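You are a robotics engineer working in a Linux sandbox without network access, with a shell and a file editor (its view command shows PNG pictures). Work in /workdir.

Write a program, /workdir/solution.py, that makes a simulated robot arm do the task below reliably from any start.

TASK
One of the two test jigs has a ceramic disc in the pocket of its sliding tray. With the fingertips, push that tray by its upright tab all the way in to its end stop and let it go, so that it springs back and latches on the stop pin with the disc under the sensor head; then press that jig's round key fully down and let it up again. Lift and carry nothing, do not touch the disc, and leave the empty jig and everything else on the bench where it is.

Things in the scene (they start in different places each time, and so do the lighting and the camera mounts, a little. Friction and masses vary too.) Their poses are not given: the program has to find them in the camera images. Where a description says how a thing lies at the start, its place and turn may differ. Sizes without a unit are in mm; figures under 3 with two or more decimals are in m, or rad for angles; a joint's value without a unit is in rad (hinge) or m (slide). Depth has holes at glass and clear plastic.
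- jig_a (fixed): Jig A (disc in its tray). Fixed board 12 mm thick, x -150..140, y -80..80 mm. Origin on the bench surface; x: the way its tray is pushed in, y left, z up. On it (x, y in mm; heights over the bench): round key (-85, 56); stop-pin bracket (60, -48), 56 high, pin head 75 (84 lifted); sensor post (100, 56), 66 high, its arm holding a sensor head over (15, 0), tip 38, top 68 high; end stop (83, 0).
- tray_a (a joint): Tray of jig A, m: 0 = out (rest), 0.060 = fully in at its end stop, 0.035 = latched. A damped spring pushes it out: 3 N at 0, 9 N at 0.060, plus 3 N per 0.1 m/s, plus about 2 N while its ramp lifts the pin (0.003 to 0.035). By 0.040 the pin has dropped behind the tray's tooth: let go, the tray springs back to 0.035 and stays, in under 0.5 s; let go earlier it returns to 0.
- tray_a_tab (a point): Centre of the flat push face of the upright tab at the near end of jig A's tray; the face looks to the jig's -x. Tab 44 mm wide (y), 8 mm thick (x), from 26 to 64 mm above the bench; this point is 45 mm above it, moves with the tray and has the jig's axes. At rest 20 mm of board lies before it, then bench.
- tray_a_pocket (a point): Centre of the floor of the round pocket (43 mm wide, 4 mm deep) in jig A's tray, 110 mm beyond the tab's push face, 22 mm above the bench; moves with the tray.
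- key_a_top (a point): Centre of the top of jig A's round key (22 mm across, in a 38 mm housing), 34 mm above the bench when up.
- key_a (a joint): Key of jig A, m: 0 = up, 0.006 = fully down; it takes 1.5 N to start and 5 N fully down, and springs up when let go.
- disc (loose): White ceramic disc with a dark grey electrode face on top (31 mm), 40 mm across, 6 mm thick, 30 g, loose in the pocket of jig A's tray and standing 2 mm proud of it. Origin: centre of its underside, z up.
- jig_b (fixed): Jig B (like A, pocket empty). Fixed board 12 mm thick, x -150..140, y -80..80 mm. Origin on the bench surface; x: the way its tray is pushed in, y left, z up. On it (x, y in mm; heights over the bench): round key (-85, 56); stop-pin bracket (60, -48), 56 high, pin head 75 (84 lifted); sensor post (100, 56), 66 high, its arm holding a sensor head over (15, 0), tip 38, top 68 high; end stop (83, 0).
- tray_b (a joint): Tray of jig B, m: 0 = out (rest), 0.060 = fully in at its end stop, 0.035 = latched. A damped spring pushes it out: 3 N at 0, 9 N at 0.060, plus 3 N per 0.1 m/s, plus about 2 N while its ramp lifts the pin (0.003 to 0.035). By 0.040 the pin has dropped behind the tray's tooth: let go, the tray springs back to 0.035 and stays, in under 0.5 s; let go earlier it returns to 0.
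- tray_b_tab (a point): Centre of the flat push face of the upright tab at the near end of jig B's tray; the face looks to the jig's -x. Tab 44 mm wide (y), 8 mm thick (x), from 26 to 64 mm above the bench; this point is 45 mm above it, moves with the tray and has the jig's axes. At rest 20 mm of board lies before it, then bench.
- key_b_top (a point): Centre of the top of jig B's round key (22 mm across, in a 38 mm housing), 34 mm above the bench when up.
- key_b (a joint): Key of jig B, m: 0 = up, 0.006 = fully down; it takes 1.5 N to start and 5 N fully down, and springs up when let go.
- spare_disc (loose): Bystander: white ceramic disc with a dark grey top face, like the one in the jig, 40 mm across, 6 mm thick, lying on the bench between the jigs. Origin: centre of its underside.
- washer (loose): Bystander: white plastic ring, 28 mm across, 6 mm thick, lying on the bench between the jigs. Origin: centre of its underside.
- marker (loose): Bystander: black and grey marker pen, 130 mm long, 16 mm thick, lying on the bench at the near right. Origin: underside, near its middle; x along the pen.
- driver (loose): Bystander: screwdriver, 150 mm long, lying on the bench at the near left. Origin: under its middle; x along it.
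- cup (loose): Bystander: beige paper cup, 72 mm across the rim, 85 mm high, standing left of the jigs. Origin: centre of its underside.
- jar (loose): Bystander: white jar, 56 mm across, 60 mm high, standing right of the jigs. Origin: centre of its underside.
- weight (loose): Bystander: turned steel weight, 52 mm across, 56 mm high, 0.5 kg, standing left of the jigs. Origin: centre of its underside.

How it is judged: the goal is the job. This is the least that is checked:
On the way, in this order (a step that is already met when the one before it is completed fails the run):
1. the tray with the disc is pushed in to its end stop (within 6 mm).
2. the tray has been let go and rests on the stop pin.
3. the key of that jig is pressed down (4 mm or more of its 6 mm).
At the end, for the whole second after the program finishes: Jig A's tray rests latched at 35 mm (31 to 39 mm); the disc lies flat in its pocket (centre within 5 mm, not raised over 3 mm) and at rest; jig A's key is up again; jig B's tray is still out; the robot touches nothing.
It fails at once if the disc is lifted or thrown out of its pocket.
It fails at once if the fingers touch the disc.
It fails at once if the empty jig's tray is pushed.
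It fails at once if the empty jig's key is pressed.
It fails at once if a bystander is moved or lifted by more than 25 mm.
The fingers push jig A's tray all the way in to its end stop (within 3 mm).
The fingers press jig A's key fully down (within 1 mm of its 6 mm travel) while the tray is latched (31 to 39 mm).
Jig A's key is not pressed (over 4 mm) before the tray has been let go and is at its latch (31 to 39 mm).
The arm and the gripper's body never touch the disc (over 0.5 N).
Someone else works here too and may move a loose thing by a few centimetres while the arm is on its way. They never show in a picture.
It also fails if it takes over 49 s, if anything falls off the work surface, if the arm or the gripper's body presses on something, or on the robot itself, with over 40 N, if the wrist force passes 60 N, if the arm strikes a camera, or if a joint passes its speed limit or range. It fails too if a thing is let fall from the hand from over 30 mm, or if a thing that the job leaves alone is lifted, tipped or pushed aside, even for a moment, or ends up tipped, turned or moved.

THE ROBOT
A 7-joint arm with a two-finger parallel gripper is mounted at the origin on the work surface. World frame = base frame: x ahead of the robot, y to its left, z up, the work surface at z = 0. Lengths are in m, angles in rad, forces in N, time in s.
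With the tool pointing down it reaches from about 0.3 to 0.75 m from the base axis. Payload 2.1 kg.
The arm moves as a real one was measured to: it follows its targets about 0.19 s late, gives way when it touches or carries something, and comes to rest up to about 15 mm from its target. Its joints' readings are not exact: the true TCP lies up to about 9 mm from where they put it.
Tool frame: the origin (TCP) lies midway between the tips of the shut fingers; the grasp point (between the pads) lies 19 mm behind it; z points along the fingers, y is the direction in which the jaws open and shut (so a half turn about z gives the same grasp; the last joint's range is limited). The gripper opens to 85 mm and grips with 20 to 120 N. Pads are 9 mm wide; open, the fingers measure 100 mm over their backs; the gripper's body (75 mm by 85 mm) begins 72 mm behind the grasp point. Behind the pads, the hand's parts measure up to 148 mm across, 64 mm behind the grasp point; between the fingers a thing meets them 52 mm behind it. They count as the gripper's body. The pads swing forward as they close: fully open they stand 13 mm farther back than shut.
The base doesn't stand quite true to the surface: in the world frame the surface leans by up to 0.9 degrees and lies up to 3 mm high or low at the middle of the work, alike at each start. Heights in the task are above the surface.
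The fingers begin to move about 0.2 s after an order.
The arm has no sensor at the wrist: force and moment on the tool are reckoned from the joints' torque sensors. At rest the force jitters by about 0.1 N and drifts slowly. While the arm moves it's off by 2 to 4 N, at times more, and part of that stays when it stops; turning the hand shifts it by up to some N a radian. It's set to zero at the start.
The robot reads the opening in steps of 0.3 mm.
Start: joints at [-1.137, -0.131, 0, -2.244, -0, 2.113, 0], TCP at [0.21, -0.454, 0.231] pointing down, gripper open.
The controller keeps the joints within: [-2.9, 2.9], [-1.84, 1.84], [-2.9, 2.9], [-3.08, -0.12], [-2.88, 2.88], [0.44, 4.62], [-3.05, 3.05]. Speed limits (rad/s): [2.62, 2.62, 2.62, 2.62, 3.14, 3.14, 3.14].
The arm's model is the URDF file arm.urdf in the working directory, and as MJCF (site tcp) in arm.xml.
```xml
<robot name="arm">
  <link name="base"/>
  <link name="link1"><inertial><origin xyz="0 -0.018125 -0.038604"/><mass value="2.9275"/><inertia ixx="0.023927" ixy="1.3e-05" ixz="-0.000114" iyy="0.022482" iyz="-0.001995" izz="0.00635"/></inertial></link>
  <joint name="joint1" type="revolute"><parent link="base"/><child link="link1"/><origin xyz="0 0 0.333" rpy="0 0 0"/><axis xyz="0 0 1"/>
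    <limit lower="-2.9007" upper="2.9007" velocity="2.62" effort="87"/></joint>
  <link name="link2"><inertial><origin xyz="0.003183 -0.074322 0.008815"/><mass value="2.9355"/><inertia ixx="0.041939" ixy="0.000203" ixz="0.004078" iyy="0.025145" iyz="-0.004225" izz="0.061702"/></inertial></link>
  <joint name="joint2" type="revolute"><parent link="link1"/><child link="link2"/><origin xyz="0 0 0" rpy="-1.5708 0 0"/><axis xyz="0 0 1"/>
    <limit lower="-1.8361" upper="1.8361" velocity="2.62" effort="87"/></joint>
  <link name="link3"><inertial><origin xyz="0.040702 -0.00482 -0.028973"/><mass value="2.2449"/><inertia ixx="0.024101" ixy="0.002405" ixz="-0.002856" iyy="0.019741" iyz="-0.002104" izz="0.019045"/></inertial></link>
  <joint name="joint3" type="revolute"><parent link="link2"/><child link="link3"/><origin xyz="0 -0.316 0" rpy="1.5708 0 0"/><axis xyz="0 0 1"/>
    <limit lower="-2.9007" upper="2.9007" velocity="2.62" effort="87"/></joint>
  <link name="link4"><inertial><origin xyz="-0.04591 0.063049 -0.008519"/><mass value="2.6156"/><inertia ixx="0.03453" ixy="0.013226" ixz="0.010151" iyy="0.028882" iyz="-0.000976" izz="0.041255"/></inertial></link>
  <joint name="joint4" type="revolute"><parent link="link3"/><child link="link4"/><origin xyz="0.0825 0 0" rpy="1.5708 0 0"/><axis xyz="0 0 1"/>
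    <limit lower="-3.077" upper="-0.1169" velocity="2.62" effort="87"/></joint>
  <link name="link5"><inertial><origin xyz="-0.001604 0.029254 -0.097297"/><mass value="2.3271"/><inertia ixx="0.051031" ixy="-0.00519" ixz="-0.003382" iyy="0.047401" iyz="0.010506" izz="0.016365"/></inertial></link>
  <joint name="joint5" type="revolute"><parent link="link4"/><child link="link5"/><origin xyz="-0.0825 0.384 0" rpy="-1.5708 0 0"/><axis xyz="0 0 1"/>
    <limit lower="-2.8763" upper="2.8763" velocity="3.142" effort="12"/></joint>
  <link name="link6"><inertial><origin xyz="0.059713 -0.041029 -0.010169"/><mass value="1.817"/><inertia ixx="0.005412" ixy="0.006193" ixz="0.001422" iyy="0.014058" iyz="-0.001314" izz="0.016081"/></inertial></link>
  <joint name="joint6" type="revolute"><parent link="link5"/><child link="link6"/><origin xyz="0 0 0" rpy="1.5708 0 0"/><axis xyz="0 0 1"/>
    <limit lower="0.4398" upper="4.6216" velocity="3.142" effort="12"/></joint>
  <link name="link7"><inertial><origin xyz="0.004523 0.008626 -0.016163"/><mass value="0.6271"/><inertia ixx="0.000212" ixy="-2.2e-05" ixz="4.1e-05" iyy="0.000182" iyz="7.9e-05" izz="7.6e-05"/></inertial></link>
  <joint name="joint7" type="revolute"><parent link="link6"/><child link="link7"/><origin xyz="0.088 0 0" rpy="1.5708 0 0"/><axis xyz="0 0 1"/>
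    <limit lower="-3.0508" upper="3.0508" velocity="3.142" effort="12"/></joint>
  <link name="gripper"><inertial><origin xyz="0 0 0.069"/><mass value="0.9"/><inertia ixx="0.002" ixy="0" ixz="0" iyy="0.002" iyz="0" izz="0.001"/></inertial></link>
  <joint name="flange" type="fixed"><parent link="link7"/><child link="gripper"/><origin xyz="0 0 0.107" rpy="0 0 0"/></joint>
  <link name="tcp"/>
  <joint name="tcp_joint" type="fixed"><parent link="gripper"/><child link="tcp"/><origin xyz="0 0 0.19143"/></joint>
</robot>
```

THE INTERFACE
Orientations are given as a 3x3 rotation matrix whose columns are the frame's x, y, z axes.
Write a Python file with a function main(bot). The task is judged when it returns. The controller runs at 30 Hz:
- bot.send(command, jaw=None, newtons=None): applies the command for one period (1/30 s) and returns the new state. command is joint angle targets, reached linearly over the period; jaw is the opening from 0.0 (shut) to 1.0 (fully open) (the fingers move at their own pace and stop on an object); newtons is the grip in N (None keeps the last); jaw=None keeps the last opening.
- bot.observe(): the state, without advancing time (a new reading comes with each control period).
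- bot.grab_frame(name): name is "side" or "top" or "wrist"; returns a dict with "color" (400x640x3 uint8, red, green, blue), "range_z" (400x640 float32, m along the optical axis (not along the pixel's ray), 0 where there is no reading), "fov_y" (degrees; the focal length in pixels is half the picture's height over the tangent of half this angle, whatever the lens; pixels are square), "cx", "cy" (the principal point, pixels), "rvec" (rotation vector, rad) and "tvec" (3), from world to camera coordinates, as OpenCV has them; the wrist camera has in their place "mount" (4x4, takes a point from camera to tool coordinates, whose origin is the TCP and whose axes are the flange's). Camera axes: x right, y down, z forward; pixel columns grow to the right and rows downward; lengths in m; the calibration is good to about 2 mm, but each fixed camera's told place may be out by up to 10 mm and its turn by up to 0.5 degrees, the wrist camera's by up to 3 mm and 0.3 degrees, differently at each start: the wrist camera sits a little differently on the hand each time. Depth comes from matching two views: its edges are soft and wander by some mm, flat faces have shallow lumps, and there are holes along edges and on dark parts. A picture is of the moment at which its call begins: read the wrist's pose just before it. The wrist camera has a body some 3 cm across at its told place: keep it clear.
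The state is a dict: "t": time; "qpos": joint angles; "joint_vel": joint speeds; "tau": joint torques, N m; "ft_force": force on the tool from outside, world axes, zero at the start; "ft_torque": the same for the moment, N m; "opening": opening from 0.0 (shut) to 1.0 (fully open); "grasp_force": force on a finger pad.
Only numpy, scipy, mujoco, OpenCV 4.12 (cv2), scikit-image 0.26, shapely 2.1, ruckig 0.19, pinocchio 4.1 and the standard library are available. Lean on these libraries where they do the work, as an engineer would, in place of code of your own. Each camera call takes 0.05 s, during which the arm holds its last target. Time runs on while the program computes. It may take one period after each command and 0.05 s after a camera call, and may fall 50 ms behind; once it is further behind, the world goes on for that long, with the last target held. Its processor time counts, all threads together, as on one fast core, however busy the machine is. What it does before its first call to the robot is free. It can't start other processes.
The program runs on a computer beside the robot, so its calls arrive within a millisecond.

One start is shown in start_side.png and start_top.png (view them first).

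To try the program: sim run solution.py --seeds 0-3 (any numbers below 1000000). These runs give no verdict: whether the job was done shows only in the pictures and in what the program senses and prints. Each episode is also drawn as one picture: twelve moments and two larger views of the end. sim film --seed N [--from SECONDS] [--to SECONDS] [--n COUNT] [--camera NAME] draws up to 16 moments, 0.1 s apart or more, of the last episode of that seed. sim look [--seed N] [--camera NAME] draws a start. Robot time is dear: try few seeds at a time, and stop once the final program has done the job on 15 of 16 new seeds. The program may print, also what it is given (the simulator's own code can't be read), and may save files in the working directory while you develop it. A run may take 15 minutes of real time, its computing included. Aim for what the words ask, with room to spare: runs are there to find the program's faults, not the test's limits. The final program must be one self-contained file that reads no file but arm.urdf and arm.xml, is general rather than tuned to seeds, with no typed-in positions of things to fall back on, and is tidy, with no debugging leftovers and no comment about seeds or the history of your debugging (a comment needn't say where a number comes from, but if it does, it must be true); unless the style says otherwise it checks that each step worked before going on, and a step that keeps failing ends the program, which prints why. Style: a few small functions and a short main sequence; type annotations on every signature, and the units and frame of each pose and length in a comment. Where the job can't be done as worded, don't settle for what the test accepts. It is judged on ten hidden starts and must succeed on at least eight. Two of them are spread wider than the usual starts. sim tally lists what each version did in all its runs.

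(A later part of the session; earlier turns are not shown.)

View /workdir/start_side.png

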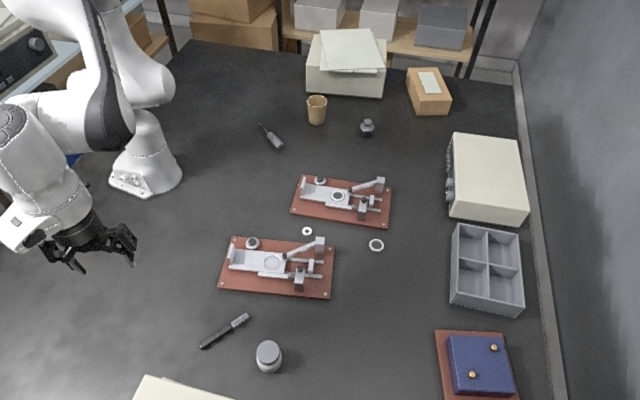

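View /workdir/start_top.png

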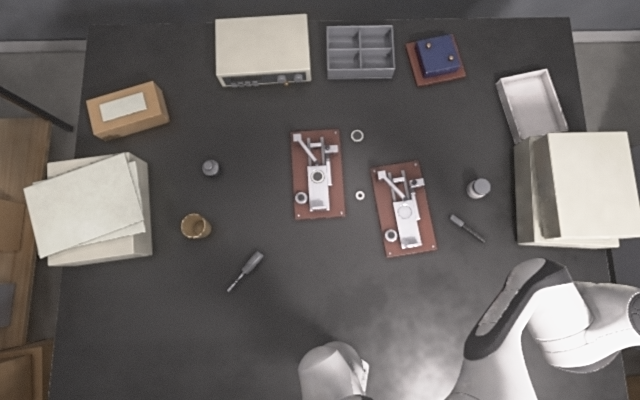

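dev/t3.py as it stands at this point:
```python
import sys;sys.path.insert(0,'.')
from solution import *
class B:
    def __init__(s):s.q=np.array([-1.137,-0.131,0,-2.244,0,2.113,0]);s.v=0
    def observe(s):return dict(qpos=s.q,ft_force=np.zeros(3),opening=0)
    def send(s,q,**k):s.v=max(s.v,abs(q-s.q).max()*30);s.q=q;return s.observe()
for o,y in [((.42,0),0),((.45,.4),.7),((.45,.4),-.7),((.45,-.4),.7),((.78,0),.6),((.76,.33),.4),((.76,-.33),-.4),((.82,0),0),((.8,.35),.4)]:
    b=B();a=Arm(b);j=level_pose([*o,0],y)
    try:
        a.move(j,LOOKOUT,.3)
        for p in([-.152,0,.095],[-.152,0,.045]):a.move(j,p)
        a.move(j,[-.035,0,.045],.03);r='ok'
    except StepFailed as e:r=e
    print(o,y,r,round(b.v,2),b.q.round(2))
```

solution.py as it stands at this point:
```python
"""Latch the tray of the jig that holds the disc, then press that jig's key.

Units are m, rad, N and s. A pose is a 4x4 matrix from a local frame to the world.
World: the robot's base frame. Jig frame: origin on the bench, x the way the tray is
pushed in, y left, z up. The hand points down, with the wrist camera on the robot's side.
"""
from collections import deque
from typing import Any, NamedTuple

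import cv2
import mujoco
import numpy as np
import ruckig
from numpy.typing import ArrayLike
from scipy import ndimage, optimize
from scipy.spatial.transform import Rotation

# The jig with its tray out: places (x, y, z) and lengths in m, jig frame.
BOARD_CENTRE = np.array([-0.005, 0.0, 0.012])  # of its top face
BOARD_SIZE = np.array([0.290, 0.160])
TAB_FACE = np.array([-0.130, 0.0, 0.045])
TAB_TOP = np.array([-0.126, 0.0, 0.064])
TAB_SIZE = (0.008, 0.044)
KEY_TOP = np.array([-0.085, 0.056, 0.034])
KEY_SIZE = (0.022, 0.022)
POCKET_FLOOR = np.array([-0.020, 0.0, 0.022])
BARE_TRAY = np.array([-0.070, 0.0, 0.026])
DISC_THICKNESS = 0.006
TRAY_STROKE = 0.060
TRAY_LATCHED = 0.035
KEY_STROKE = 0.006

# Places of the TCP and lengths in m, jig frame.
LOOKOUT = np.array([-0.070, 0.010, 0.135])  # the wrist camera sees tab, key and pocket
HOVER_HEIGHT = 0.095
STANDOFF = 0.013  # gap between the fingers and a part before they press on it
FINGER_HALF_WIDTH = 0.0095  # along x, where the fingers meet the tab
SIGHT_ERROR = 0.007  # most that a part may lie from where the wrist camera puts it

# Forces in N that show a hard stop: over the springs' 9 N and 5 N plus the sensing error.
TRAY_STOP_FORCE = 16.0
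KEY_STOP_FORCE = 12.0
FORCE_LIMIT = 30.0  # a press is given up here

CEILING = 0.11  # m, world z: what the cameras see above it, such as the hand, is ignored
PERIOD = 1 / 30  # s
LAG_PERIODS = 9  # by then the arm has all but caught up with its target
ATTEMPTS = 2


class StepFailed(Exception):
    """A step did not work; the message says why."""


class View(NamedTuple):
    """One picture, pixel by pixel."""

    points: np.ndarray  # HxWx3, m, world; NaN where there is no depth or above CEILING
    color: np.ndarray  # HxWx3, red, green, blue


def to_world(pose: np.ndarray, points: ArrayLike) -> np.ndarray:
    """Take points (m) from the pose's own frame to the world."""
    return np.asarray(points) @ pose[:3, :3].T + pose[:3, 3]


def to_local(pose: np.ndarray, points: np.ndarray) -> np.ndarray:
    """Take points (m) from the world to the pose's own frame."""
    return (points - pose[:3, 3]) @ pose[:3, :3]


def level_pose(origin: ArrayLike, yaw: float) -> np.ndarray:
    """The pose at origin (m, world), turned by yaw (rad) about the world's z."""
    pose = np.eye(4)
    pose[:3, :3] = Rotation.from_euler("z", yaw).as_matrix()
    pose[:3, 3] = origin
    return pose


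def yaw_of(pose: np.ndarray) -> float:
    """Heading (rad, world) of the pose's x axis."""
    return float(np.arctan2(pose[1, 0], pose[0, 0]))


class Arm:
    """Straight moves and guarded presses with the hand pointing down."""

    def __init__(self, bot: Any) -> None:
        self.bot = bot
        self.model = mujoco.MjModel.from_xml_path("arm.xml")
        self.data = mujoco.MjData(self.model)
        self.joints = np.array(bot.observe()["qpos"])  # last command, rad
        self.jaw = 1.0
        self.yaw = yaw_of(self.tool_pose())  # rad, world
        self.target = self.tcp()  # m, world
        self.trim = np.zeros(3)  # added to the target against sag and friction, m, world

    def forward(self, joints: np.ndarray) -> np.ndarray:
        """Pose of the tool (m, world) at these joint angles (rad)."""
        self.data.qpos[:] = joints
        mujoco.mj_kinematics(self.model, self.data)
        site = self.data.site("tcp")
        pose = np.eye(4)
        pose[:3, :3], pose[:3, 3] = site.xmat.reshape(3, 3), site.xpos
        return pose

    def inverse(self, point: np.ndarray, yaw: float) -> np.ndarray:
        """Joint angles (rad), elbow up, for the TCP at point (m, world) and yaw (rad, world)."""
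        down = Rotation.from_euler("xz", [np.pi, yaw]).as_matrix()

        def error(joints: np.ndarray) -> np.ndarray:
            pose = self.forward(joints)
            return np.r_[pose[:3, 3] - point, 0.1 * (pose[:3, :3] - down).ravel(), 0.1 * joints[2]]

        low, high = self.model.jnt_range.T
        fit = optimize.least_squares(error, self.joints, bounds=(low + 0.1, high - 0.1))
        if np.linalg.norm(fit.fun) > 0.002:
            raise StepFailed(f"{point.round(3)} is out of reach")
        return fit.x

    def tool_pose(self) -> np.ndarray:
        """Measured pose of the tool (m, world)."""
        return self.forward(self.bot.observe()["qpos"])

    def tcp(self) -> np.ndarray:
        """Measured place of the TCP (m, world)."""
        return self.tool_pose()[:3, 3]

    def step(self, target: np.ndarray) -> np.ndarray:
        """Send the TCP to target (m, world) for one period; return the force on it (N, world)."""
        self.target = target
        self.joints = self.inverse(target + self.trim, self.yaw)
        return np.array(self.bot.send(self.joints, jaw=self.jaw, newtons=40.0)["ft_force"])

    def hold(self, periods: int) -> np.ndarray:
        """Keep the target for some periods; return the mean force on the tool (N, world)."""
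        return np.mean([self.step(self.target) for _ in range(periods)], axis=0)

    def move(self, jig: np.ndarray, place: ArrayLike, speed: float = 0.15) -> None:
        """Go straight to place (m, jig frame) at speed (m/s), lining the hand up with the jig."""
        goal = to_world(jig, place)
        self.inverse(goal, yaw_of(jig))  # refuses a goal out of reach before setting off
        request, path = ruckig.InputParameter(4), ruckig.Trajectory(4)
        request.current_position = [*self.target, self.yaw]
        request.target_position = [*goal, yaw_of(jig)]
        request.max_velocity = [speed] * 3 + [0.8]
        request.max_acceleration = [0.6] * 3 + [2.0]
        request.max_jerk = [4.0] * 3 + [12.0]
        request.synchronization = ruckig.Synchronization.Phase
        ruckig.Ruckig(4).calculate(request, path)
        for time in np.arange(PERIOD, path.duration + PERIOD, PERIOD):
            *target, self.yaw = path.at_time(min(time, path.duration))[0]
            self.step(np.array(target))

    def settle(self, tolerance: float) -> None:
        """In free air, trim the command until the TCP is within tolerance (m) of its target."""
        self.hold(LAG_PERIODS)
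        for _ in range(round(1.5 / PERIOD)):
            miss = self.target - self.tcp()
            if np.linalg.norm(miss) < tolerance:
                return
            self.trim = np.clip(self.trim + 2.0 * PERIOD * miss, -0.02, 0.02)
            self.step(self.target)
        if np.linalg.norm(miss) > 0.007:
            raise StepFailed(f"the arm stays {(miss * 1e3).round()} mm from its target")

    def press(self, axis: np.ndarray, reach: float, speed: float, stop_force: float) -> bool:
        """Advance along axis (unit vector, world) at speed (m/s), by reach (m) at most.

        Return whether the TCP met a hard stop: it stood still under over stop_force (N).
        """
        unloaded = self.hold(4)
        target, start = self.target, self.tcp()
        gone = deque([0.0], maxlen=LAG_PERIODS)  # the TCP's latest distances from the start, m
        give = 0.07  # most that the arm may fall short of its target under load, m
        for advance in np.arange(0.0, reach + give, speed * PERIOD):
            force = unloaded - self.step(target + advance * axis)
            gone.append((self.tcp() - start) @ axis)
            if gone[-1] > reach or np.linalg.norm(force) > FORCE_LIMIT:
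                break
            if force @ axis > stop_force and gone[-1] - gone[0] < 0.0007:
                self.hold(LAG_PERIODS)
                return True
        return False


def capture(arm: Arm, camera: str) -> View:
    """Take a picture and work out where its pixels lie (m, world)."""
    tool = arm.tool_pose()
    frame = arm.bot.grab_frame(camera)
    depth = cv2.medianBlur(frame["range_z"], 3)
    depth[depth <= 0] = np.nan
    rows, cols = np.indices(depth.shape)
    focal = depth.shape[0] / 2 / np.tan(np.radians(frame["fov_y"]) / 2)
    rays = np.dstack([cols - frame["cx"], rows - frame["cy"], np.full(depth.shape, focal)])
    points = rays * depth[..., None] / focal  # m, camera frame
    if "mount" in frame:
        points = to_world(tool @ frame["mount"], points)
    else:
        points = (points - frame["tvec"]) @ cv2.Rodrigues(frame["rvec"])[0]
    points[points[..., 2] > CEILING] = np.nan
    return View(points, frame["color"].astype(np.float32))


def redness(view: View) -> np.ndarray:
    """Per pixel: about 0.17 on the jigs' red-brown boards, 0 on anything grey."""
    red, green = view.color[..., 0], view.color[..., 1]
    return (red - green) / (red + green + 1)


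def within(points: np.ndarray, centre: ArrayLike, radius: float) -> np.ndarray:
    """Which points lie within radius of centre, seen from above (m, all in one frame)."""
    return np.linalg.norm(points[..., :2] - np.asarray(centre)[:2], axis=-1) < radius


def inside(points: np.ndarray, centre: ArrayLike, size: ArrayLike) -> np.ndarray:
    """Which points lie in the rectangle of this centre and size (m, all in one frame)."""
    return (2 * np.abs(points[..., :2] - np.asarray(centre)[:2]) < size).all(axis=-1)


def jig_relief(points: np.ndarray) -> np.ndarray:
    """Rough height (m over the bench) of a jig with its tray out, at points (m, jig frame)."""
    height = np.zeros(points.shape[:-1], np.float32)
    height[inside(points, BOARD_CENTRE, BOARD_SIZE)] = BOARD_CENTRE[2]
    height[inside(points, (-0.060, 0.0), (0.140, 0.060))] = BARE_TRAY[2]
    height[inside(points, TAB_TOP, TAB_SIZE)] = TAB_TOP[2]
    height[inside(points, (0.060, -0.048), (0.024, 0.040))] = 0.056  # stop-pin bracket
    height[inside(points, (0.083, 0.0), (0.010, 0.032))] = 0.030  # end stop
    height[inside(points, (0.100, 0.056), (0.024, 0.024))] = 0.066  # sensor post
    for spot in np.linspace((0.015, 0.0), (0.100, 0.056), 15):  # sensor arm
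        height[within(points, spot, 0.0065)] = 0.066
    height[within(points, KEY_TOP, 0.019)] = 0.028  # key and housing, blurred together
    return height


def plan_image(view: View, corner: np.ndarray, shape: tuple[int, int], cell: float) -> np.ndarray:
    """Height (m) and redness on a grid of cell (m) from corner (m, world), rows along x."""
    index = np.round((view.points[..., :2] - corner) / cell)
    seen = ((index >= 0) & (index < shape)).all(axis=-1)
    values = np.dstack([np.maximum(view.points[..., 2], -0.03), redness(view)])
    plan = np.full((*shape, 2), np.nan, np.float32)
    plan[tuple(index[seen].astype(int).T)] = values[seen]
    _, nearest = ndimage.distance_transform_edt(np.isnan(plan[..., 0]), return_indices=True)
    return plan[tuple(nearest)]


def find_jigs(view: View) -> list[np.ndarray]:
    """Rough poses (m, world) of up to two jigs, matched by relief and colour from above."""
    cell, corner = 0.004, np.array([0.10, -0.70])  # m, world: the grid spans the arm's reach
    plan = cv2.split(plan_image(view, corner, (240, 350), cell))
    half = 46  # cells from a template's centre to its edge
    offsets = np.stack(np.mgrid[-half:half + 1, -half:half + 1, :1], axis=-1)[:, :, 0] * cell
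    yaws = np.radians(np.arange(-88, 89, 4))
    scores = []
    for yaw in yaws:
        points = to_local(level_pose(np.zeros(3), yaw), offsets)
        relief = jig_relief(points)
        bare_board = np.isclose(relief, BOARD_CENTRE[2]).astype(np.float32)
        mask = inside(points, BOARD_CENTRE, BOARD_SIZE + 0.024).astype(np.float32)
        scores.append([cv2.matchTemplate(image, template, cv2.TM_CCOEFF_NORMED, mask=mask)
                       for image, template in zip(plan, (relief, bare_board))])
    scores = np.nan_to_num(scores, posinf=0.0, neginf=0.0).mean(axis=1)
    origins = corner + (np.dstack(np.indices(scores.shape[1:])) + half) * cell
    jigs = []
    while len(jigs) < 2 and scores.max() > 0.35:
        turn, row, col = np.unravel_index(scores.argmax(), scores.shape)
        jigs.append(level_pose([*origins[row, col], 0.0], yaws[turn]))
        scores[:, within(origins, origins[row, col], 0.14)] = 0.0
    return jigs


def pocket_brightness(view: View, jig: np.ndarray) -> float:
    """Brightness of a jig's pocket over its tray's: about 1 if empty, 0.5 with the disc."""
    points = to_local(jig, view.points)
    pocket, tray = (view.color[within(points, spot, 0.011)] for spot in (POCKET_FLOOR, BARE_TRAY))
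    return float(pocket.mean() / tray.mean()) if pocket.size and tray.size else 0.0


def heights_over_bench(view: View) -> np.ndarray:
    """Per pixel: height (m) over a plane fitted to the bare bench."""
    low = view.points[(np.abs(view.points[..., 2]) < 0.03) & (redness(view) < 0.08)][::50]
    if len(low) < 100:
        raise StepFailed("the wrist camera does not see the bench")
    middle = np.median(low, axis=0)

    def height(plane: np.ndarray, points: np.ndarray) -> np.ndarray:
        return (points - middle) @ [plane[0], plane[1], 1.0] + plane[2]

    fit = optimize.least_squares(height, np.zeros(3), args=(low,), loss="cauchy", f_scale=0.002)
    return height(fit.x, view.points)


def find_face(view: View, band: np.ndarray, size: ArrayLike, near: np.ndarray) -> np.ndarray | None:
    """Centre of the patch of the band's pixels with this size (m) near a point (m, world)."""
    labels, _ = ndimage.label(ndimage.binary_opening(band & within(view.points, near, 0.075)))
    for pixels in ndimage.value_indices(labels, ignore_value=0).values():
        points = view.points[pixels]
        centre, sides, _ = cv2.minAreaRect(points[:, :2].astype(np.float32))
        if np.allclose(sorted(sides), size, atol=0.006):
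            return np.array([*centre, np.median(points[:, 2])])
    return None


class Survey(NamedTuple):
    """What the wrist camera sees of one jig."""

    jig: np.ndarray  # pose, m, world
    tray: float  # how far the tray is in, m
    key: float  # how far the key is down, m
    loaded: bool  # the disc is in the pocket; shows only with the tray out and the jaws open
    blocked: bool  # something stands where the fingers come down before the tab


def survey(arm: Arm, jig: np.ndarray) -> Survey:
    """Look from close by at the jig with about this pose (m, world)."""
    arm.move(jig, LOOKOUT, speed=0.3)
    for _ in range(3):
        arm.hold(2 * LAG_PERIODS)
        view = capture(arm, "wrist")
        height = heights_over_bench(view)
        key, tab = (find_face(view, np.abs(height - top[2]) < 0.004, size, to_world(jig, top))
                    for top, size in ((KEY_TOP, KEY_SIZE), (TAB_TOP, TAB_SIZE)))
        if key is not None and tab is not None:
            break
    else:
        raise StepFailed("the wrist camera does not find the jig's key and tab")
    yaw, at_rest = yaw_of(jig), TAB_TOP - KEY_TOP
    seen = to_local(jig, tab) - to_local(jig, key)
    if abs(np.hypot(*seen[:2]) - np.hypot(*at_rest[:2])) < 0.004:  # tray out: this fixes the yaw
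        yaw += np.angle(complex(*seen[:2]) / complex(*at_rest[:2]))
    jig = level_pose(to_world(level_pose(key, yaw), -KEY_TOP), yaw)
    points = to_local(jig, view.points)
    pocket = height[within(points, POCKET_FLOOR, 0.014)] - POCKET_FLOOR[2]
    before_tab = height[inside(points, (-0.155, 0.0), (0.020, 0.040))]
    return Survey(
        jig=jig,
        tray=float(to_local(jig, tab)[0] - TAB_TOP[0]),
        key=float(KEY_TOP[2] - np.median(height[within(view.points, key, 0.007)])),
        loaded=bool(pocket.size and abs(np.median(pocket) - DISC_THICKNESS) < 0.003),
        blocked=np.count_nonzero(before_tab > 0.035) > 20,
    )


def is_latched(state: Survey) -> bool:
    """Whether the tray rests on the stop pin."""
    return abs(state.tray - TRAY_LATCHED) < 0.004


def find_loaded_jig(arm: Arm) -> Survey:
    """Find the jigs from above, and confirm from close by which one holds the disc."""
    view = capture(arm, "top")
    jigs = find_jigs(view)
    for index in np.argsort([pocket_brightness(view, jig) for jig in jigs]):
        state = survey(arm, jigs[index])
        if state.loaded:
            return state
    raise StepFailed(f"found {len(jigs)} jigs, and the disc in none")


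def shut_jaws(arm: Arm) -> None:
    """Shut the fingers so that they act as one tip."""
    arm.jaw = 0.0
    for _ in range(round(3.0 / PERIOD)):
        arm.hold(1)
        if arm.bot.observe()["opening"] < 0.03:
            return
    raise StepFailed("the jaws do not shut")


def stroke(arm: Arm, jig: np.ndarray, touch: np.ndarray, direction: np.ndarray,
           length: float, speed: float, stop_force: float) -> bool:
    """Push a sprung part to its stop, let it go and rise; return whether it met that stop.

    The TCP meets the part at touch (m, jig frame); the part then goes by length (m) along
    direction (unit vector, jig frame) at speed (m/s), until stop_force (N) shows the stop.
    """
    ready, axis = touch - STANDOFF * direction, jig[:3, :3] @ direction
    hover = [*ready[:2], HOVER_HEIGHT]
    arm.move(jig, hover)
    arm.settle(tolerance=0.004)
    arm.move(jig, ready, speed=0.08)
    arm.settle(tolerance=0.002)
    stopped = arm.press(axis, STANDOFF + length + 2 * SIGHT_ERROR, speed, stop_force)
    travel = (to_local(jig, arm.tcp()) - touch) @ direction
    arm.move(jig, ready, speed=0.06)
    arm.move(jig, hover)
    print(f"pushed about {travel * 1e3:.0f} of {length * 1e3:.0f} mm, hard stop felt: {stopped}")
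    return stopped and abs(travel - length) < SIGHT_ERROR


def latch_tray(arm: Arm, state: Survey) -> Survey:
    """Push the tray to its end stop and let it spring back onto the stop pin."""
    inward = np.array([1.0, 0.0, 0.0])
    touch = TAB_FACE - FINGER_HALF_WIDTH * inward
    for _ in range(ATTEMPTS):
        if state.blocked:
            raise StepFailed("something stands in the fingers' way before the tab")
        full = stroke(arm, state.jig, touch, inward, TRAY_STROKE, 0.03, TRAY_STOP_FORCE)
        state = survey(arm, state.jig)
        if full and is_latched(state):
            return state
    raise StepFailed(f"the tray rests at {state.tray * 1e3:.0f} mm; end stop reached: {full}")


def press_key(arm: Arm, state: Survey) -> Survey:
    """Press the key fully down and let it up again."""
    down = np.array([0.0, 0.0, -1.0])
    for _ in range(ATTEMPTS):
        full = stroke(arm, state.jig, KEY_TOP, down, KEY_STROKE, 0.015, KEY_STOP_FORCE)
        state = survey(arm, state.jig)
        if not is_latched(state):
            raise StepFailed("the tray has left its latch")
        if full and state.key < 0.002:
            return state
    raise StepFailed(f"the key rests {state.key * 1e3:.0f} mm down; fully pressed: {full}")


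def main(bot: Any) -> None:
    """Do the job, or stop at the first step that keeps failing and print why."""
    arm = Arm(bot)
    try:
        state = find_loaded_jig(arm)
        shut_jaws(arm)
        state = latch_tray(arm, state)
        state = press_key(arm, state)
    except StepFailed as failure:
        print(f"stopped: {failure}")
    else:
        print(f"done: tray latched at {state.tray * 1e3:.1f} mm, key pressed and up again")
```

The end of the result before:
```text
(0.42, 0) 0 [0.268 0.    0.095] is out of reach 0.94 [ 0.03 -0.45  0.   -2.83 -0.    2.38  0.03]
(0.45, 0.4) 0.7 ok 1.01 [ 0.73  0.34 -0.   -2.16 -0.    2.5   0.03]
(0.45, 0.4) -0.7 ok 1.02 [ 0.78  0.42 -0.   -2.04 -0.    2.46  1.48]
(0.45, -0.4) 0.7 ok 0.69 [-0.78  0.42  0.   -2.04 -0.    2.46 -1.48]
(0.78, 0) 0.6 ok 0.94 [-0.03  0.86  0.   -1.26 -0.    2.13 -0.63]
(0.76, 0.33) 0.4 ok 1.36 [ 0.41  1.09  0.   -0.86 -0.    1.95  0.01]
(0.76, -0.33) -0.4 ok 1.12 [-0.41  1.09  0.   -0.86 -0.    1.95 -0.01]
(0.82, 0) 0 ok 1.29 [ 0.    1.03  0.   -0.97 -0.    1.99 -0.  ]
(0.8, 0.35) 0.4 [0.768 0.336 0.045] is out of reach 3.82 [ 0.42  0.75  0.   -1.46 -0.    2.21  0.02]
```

```bash
cd /workdir; python3 - <<'E'
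s=open('solution.py').read()
i=s.index("    def inverse(");j=s.index("    def tool_pose(")
s=s[:i]+'''    def inverse(self, point: np.ndarray, yaw: float) -> np.ndarray:
        """Joint angles (rad), elbow up, for the TCP at point (m, world) and yaw (rad, world).

        At the edge of the arm's reach the hand leans a little to get there.
        """
        down = Rotation.from_euler("xz", [np.pi, yaw]).as_matrix()

        def error(joints: np.ndarray) -> np.ndarray:
            pose = self.forward(joints)
            return np.r_[pose[:3, 3] - point, 0.02 * (pose[:3, :3] - down).ravel(), 0.1 * joints[2]]

        low, high = (self.model.jnt_range + [0.12, -0.12]).T
        high[3] = -0.8  # keeps the elbow bent, away from its singularity
        fit = optimize.least_squares(error, self.joints, bounds=(low, high), method="dogbox")
        if np.linalg.norm(fit.fun) > 0.007:
            raise StepFailed(f"{point.round(3)} is out of reach")
        return fit.x

'''+s[j:]
open('solution.py','w').write(s)
E
python3 dev/t3.py; awk 'length>100' solution.py
```

```text
(0.42, 0) 0 ok 0.94 [-0.   -0.08  0.   -2.78 -0.    2.7   0.  ]
(0.45, 0.4) 0.7 ok 1.01 [ 0.73  0.34  0.   -2.16 -0.    2.5   0.03]
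(0.45, 0.4) -0.7 ok 1.02 [ 0.78  0.42 -0.   -2.04 -0.    2.46  1.48]
(0.45, -0.4) 0.7 ok 0.69 [-0.78  0.42 -0.   -2.04 -0.    2.46 -1.48]
(0.78, 0) 0.6 ok 0.94 [-0.03  0.86 -0.   -1.26 -0.    2.13 -0.63]
(0.76, 0.33) 0.4 ok 1.36 [ 0.41  1.09  0.   -0.86 -0.    1.95  0.01]
(0.76, -0.33) -0.4 ok 1.12 [-0.41  1.09  0.   -0.86 -0.    1.95 -0.01]
(0.82, 0) 0 ok 1.29 [ 0.    1.03 -0.   -0.97 -0.    1.99 -0.  ]
(0.8, 0.35) 0.4 ok 2.16 [ 0.41  1.14  0.   -0.8  -0.    2.08  0.01]
```

```bash
cd /workdir; sim run solution.py --seeds 100-103; sim run solution.py --seeds 104-107
```

```text
seed 100: ran (29.8 s, 1.1 s of it while the program computed)
  peaks (forces smoothed over 0.04 s; joint_speed as a share of its limit): {'wrist_N': 17.5, 'joint_speed': 0.32}
  printed:
    pushed about 57 of 60 mm, hard stop felt: True
    pushed about 7 of 6 mm, hard stop felt: True
    done: tray latched at 34.7 mm, key pressed and up again
seed 101: ran (29.02 s, 1.08 s of it while the program computed)
  peaks (forces smoothed over 0.04 s; joint_speed as a share of its limit): {'wrist_N': 19.38, 'joint_speed': 0.26}
  printed:
    pushed about 57 of 60 mm, hard stop felt: True
    pushed about 6 of 6 mm, hard stop felt: True
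    done: tray latched at 34.2 mm, key pressed and up again
seed 102: ran (29.36 s, 1.06 s of it while the program computed)
  peaks (forces smoothed over 0.04 s; joint_speed as a share of its limit): {'wrist_N': 17.87, 'joint_speed': 0.34}
  printed:
    pushed about 59 of 60 mm, hard stop felt: True
    pushed about 3 of 6 mm, hard stop felt: True
    done: tray latched at 34.0 mm, key pressed and up again
seed 103: ran (28.17 s, 1.1 s of it while the program computed)
  peaks (forces smoothed over 0.04 s; joint_speed as a share of its limit): {'wrist_N': 16.68, 'joint_speed': 0.16}
  printed:
    pushed about 59 of 60 mm, hard stop felt: True
    pushed about 5 of 6 mm, hard stop felt: True
    done: tray latched at 35.5 mm, key pressed and up again
seed 100 drawn, picture: /workdir/pics/film_20_100.png
seed 101 drawn, picture: /workdir/pics/film_20_101.png
seed 102 drawn, picture: /workdir/pics/film_20_102.png
seed 103 drawn, picture: /workdir/pics/film_20_103.png
4 run
seed 104: ran (29.22 s, 1.09 s of it while the program computed)
  peaks (forces smoothed over 0.04 s; joint_speed as a share of its limit): {'wrist_N': 18.8, 'joint_speed': 0.32}
  printed:
    pushed about 57 of 60 mm, hard stop felt: True
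    pushed about 7 of 6 mm, hard stop felt: True
    done: tray latched at 33.7 mm, key pressed and up again
seed 105: ran (30.15 s, 1.08 s of it while the program computed)
  peaks (forces smoothed over 0.04 s; joint_speed as a share of its limit): {'wrist_N': 19.77, 'joint_speed': 0.33}
  printed:
    pushed about 58 of 60 mm, hard stop felt: True
    pushed about 6 of 6 mm, hard stop felt: True
    done: tray latched at 34.2 mm, key pressed and up again
seed 106: ran (28.92 s, 1.08 s of it while the program computed)
  peaks (forces smoothed over 0.04 s; joint_speed as a share of its limit): {'wrist_N': 20.45, 'joint_speed': 0.25}
  printed:
    pushed about 59 of 60 mm, hard stop felt: True
    pushed about 6 of 6 mm, hard stop felt: True
    done: tray latched at 34.9 mm, key pressed and up again
seed 107: ran (29.57 s, 1.1 s of it while the program computed)
  peaks (forces smoothed over 0.04 s; joint_speed as a share of its limit): {'wrist_N': 19.18, 'joint_speed': 0.33}
  printed:
    pushed about 59 of 60 mm, hard stop felt: True
    pushed about 5 of 6 mm, hard stop felt: True
    done: tray latched at 35.1 mm, key pressed and up again
seed 104 drawn, picture: /workdir/pics/film_24_104.png
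seed 105 drawn, picture: /workdir/pics/film_24_105.png
seed 106 drawn, picture: /workdir/pics/film_24_106.png
seed 107 drawn, picture: /workdir/pics/film_24_107.png
4 run
```

```bash
cd /workdir; rm -f data/run_*; cat solution.py dev/tail.py > dev/spy.py; sim run dev/spy.py --seeds 102; python3 dev/check.py; sim film --seed 102 --from 22 --to 26.5 --n 12 --camera wrist
```

```text
seed 102: ran (30.57 s, 1.07 s of it while the program computed)
  peaks (forces smoothed over 0.04 s; joint_speed as a share of its limit): {'wrist_N': 17.8, 'joint_speed': 0.34}
  printed:
    t 4.8 survey [557.  221.5  -1.3] yaw -5.3 tray -0.2 key 0.1 True
    pushed about 59 of 60 mm, hard stop felt: True
    t 18.1 survey [557.  221.9  -1.2] yaw -5.3 tray 34.4 key -0.1 False
    pushed about 3 of 6 mm, hard stop felt: True
    t 28.2 survey [557.3 221.5  -1.3] yaw -5.3 tray 34.3 key -0.2 True
    done: tray latched at 34.3 mm, key pressed and up again
    end t 28.2
    018269
seed 102 drawn, picture: /workdir/pics/film_25_102.png
1 run
data/run_018269.pkl
   tray edge travel 59.6 start [-153.8   -1.    45.1] contact min [-141.     1.5   41.3] max [-80.5   3.5  45.4] F [17.8  2.4  8.6]
   key depth 6.0 (n=64) start [-83.1  57.5  45.2] contact min [-86.   55.3  31. ] max [-85.1  56.   36.7] F [ 3.5  2.7 13.4]
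picture: /workdir/pics/part_0_102.png
```

View /workdir/pics/part_0_102.png

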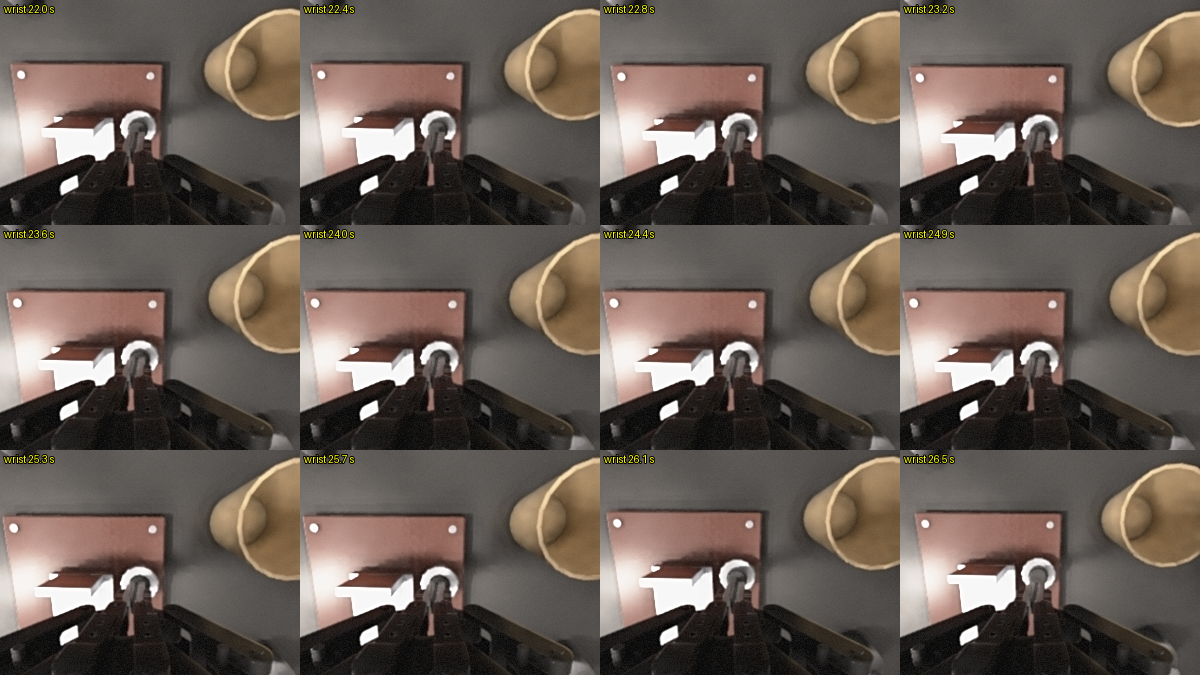

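```bash
cd /workdir; sim run solution.py --seeds 108-111; sim run solution.py --seeds 112-115; sim tally; python3 - <<'E'
import cv2,glob,numpy as np
t=[]
for s in range(100,116):
    im=cv2.imread(sorted(glob.glob(f'pics/film_*_{s}.png'))[0])
    t.append(np.hstack([im[:225,:300],im[450:675,900:],cv2.resize(im[675:,:600],(300,225),interpolation=cv2.INTER_AREA)]))
for k in (0,1):cv2.imwrite(f'pics/ends{k}.png',np.vstack(t[8*k:8*k+8]))
E
```

View /workdir/pics/ends0.png

View /workdir/pics/ends1.png

```text
seed 108: ran (29.14 s, 1.14 s of it while the program computed)
  peaks (forces smoothed over 0.04 s; joint_speed as a share of its limit): {'wrist_N': 20.92, 'joint_speed': 0.33}
  printed:
    pushed about 55 of 60 mm, hard stop felt: True
    pushed about 4 of 6 mm, hard stop felt: True
    done: tray latched at 34.5 mm, key pressed and up again
seed 109: ran (28.76 s, 1.06 s of it while the program computed)
  peaks (forces smoothed over 0.04 s; joint_speed as a share of its limit): {'wrist_N': 20.67, 'joint_speed': 0.21}
  printed:
    pushed about 60 of 60 mm, hard stop felt: True
    pushed about 5 of 6 mm, hard stop felt: True
    done: tray latched at 33.9 mm, key pressed and up again
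seed 110: ran (28.72 s, 1.02 s of it while the program computed)
  peaks (forces smoothed over 0.04 s; joint_speed as a share of its limit): {'wrist_N': 19.1, 'joint_speed': 0.31}
  printed:
    pushed about 58 of 60 mm, hard stop felt: True
    pushed about 7 of 6 mm, hard stop felt: True
    done: tray latched at 35.0 mm, key pressed and up again
seed 111: ran (29.4 s, 1.07 s of it while the program computed)
  peaks (forces smoothed over 0.04 s; joint_speed as a share of its limit): {'wrist_N': 18.89, 'joint_speed': 0.32}
  printed:
    pushed about 58 of 60 mm, hard stop felt: True
    pushed about 6 of 6 mm, hard stop felt: True
    done: tray latched at 34.9 mm, key pressed and up again
seed 108 drawn, picture: /workdir/pics/film_29_108.png
seed 109 drawn, picture: /workdir/pics/film_29_109.png
seed 110 drawn, picture: /workdir/pics/film_29_110.png
seed 111 drawn, picture: /workdir/pics/film_29_111.png
4 run
seed 112: ran (30.04 s, 1.11 s of it while the program computed)
  peaks (forces smoothed over 0.04 s; joint_speed as a share of its limit): {'wrist_N': 19.86, 'joint_speed': 0.32}
  printed:
    pushed about 59 of 60 mm, hard stop felt: True
    pushed about 6 of 6 mm, hard stop felt: True
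    done: tray latched at 34.3 mm, key pressed and up again
seed 113: ran (29.22 s, 1.08 s of it while the program computed)
  peaks (forces smoothed over 0.04 s; joint_speed as a share of its limit): {'wrist_N': 19.72, 'joint_speed': 0.32}
  printed:
    pushed about 61 of 60 mm, hard stop felt: True
    pushed about 6 of 6 mm, hard stop felt: True
    done: tray latched at 34.5 mm, key pressed and up again
seed 114: ran (28.7 s, 1.1 s of it while the program computed)
  peaks (forces smoothed over 0.04 s; joint_speed as a share of its limit): {'wrist_N': 19.31, 'joint_speed': 0.25}
  printed:
    pushed about 58 of 60 mm, hard stop felt: True
    pushed about 3 of 6 mm, hard stop felt: True
    done: tray latched at 34.0 mm, key pressed and up again
seed 115: ran (28.74 s, 1.11 s of it while the program computed)
  peaks (forces smoothed over 0.04 s; joint_speed as a share of its limit): {'wrist_N': 18.11, 'joint_speed': 0.24}
  printed:
    pushed about 61 of 60 mm, hard stop felt: True
    pushed about 2 of 6 mm, hard stop felt: True
    done: tray latched at 34.4 mm, key pressed and up again
seed 112 drawn, picture: /workdir/pics/film_33_112.png
seed 113 drawn, picture: /workdir/pics/film_33_113.png
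seed 114 drawn, picture: /workdir/pics/film_33_114.png
seed 115 drawn, picture: /workdir/pics/film_33_115.png
4 run
version 1, dev/grab.py: 4 runs, on seeds 1-4; peak wrist force 0 N, highest fall 0 mm, largest shift of a thing to be left alone 0 mm
version 2, dev/explore.py: 3 runs, on seeds 1-3; peak wrist force 0 N, highest fall 0 mm, largest shift of a thing to be left alone 0 mm
version 3, dev/explore.py: 3 runs, on seeds 1-3; peak wrist force 1 N, highest fall 0 mm, largest shift of a thing to be left alone 0 mm
version 4, dev/spy.py: 2 runs, on seeds 1-2; peak wrist force 27 N, highest fall 0 mm, largest shift of a thing to be left alone 0 mm
version 5, dev/spy.py: 4 runs, on seeds 1-4; peak wrist force 20 N, highest fall 0 mm, largest shift of a thing to be left alone 0 mm
version 6, solution.py as it stands: 16 runs, on seeds 100-115; peak wrist force 21 N, highest fall 0 mm, largest shift of a thing to be left alone 0 mm
version 7, dev/spy.py: 1 runs, on seeds 102; peak wrist force 18 N, highest fall 0 mm, largest shift of a thing to be left alone 0 mm
```

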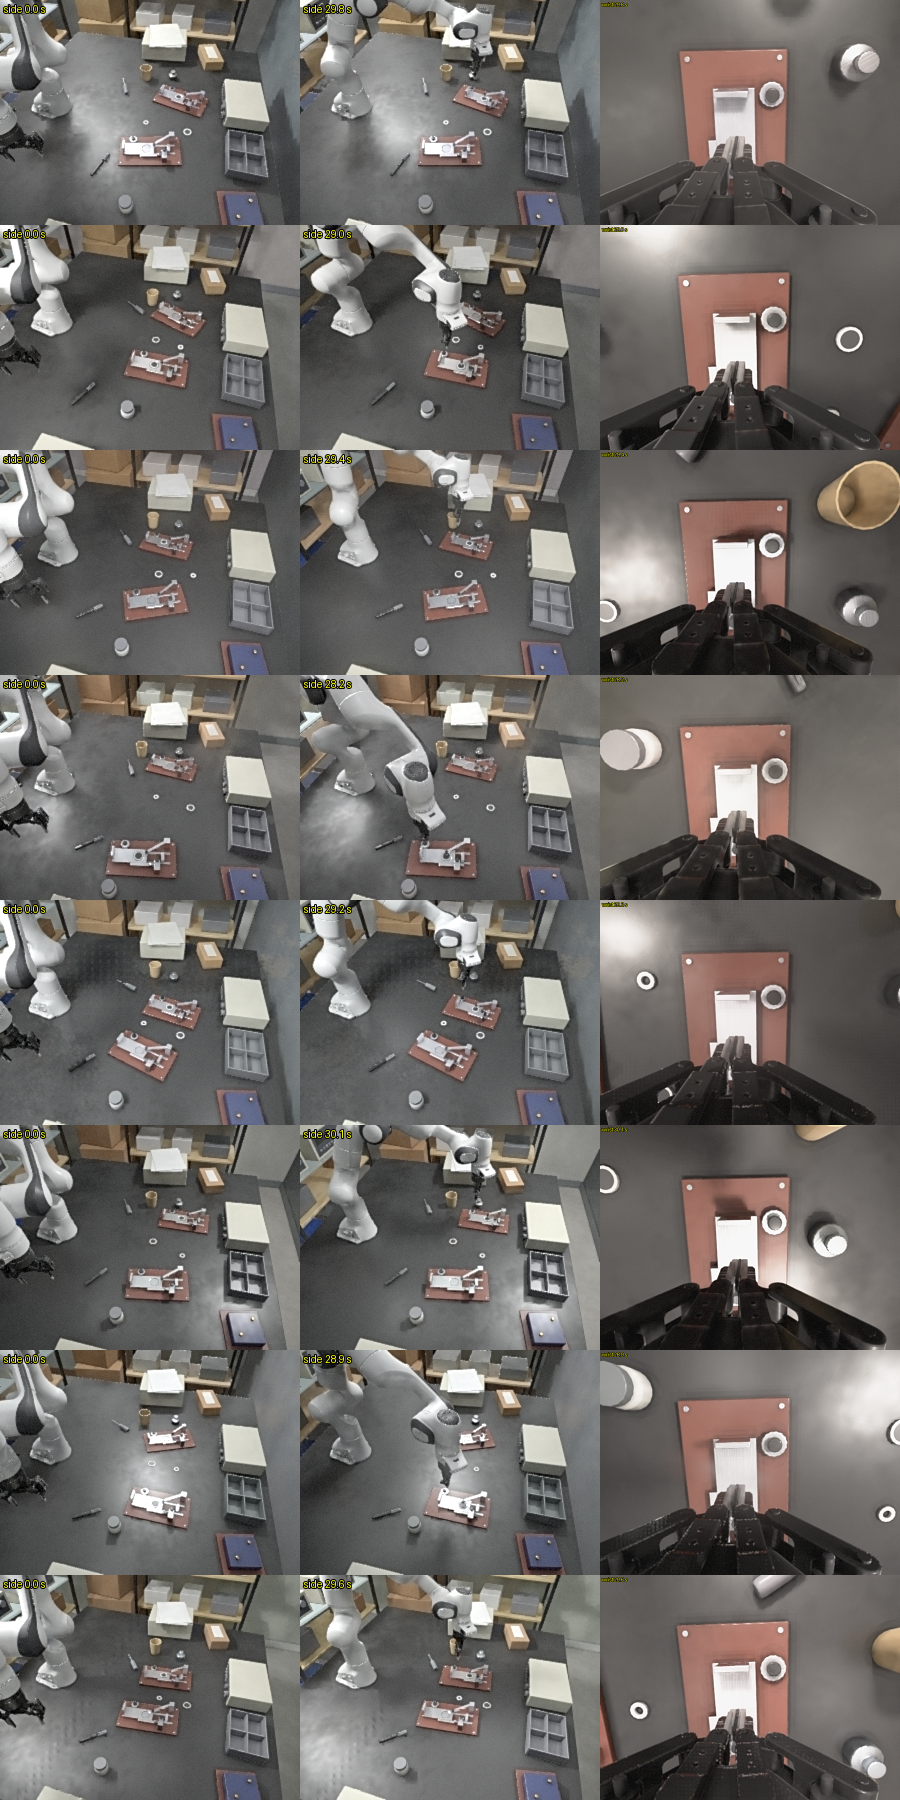

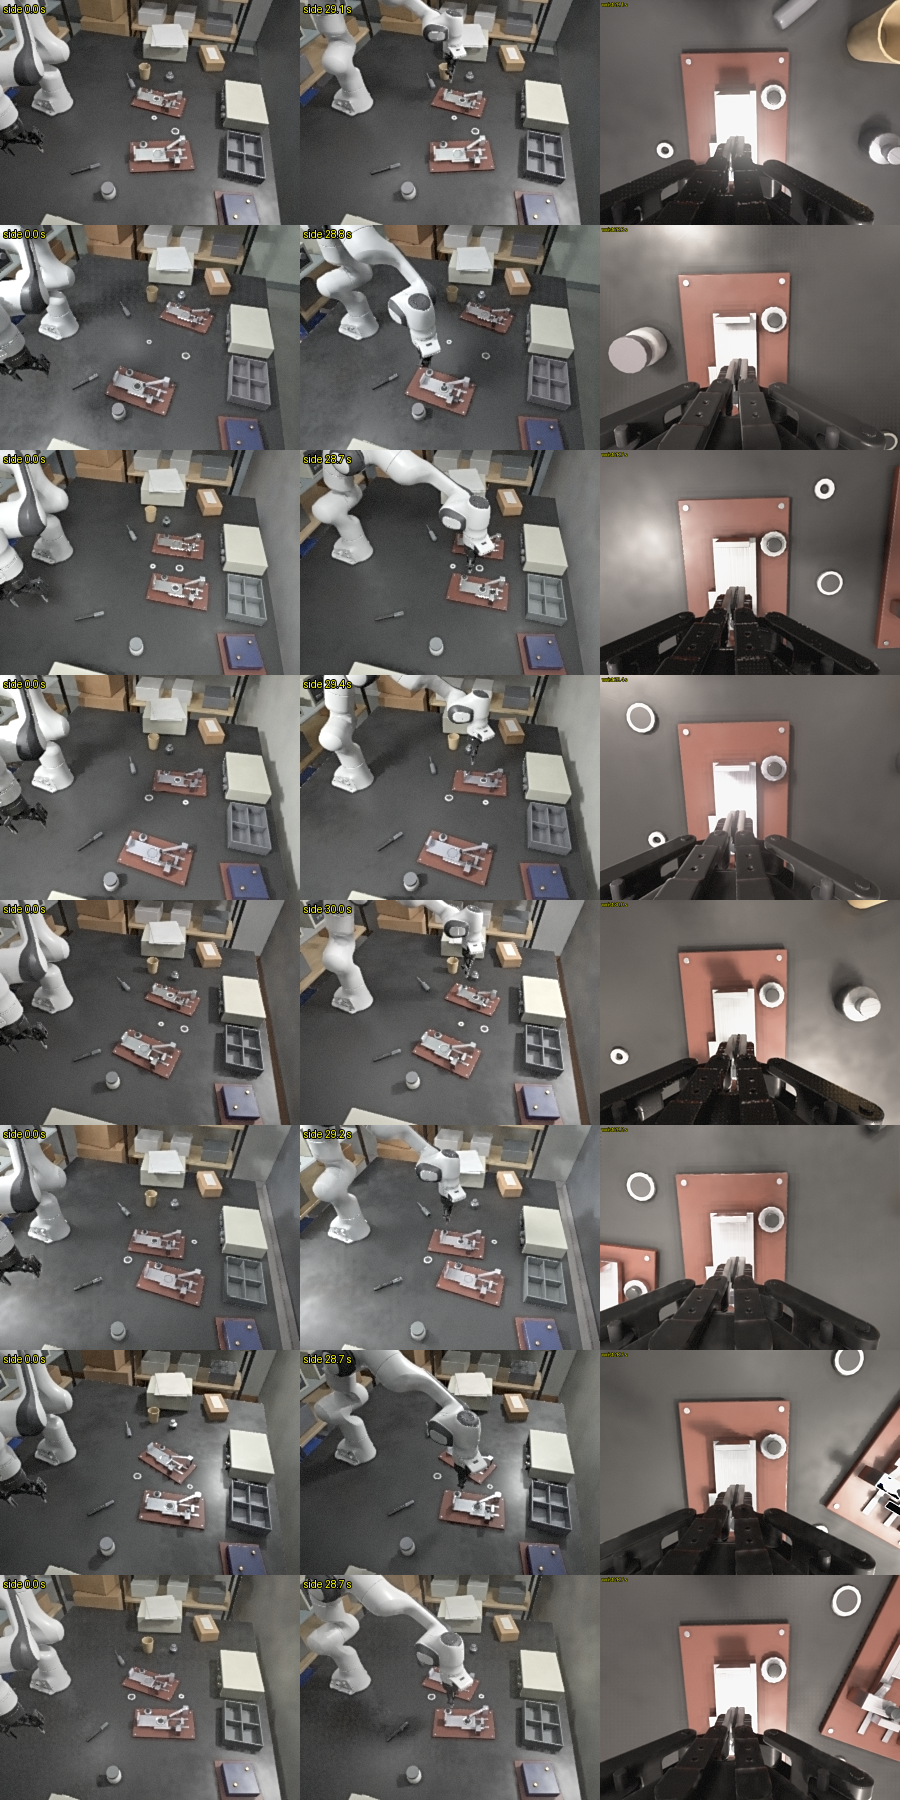

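```bash
cd /workdir; rm -f data/run_*; sim run dev/spy.py --seeds 108 | grep -E "seed|pushed"; sim run dev/spy.py --seeds 115 | grep -E "seed|pushed"; python3 dev/check.py; sed -n 1,50p solution.py; grep -nE "open\(|pickle|seed" solution.py
```

```text
seed 108: ran (30.27 s, 1.07 s of it while the program computed)
    pushed about 56 of 60 mm, hard stop felt: True
    pushed about 4 of 6 mm, hard stop felt: True
seed 108 drawn, picture: /workdir/pics/film_34_108.png
seed 115: ran (29.85 s, 1.02 s of it while the program computed)
    pushed about 61 of 60 mm, hard stop felt: True
    pushed about 2 of 6 mm, hard stop felt: True
seed 115 drawn, picture: /workdir/pics/film_35_115.png
data/run_010806.pkl
   tray edge travel 60.4 start [-154.    -0.8   45.1] contact min [-143.8    1.    41.4] max [-83.6   2.6  45.6] F [17.7  2.5 10.8]
   key depth 6.4 (n=43) start [-82.9  57.3  45.2] contact min [-86.4  55.3  30.3] max [-85.6  55.7  34.8] F [ 5.7  2.2 13.3]
data/run_025887.pkl
   tray edge travel 60.5 start [-153.4    1.4   45.2] contact min [-138.    -4.3   42.3] max [-78.1  -3.8  45.8] F [17.5  2.4  9. ]
   key depth 6.4 (n=129) start [-86.2  56.4  47.1] contact min [-85.4  55.7  31.6] max [-84.1  56.2  35.3] F [ 5.5  1.8 12.8]
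"""Latch the tray of the jig that holds the disc, then press that jig's key.

Units are m, rad, N and s. A pose is a 4x4 matrix from a local frame to the world.
World: the robot's base frame. Jig frame: origin on the bench, x the way the tray is
pushed in, y left, z up. The hand points down, with the wrist camera on the robot's side.
"""
from collections import deque
from typing import Any, NamedTuple

import cv2
import mujoco
import numpy as np
import ruckig
from numpy.typing import ArrayLike
from scipy import ndimage, optimize
from scipy.spatial.transform import Rotation

# The jig with its tray out: places (x, y, z) and lengths in m, jig frame.
BOARD_CENTRE = np.array([-0.005, 0.0, 0.012])  # of its top face
BOARD_SIZE = np.array([0.290, 0.160])
TAB_FACE = np.array([-0.130, 0.0, 0.045])
TAB_TOP = np.array([-0.126, 0.0, 0.064])
TAB_SIZE = (0.008, 0.044)
KEY_TOP = np.array([-0.085, 0.056, 0.034])
KEY_SIZE = (0.022, 0.022)
POCKET_FLOOR = np.array([-0.020, 0.0, 0.022])
BARE_TRAY = np.array([-0.070, 0.0, 0.026])
DISC_THICKNESS = 0.006
TRAY_STROKE = 0.060
TRAY_LATCHED = 0.035
KEY_STROKE = 0.006

# Places of the TCP and lengths in m, jig frame.
LOOKOUT = np.array([-0.070, 0.010, 0.135])  # the wrist camera sees tab, key and pocket
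HOVER_HEIGHT = 0.095
STANDOFF = 0.013  # gap between the fingers and a part before they press on it
FINGER_HALF_WIDTH = 0.0095  # along x, where the fingers meet the tab
SIGHT_ERROR = 0.007  # most that a part may lie from where the wrist camera puts it

# Forces in N that show a hard stop: over the springs' 9 N and 5 N plus the sensing error.
TRAY_STOP_FORCE = 16.0
KEY_STOP_FORCE = 12.0
FORCE_LIMIT = 30.0  # a press is given up here

CEILING = 0.11  # m, world z: what the cameras see above it, such as the hand, is ignored
PERIOD = 1 / 30  # s
LAG_PERIODS = 9  # by then the arm has all but caught up with its target
ATTEMPTS = 2
```

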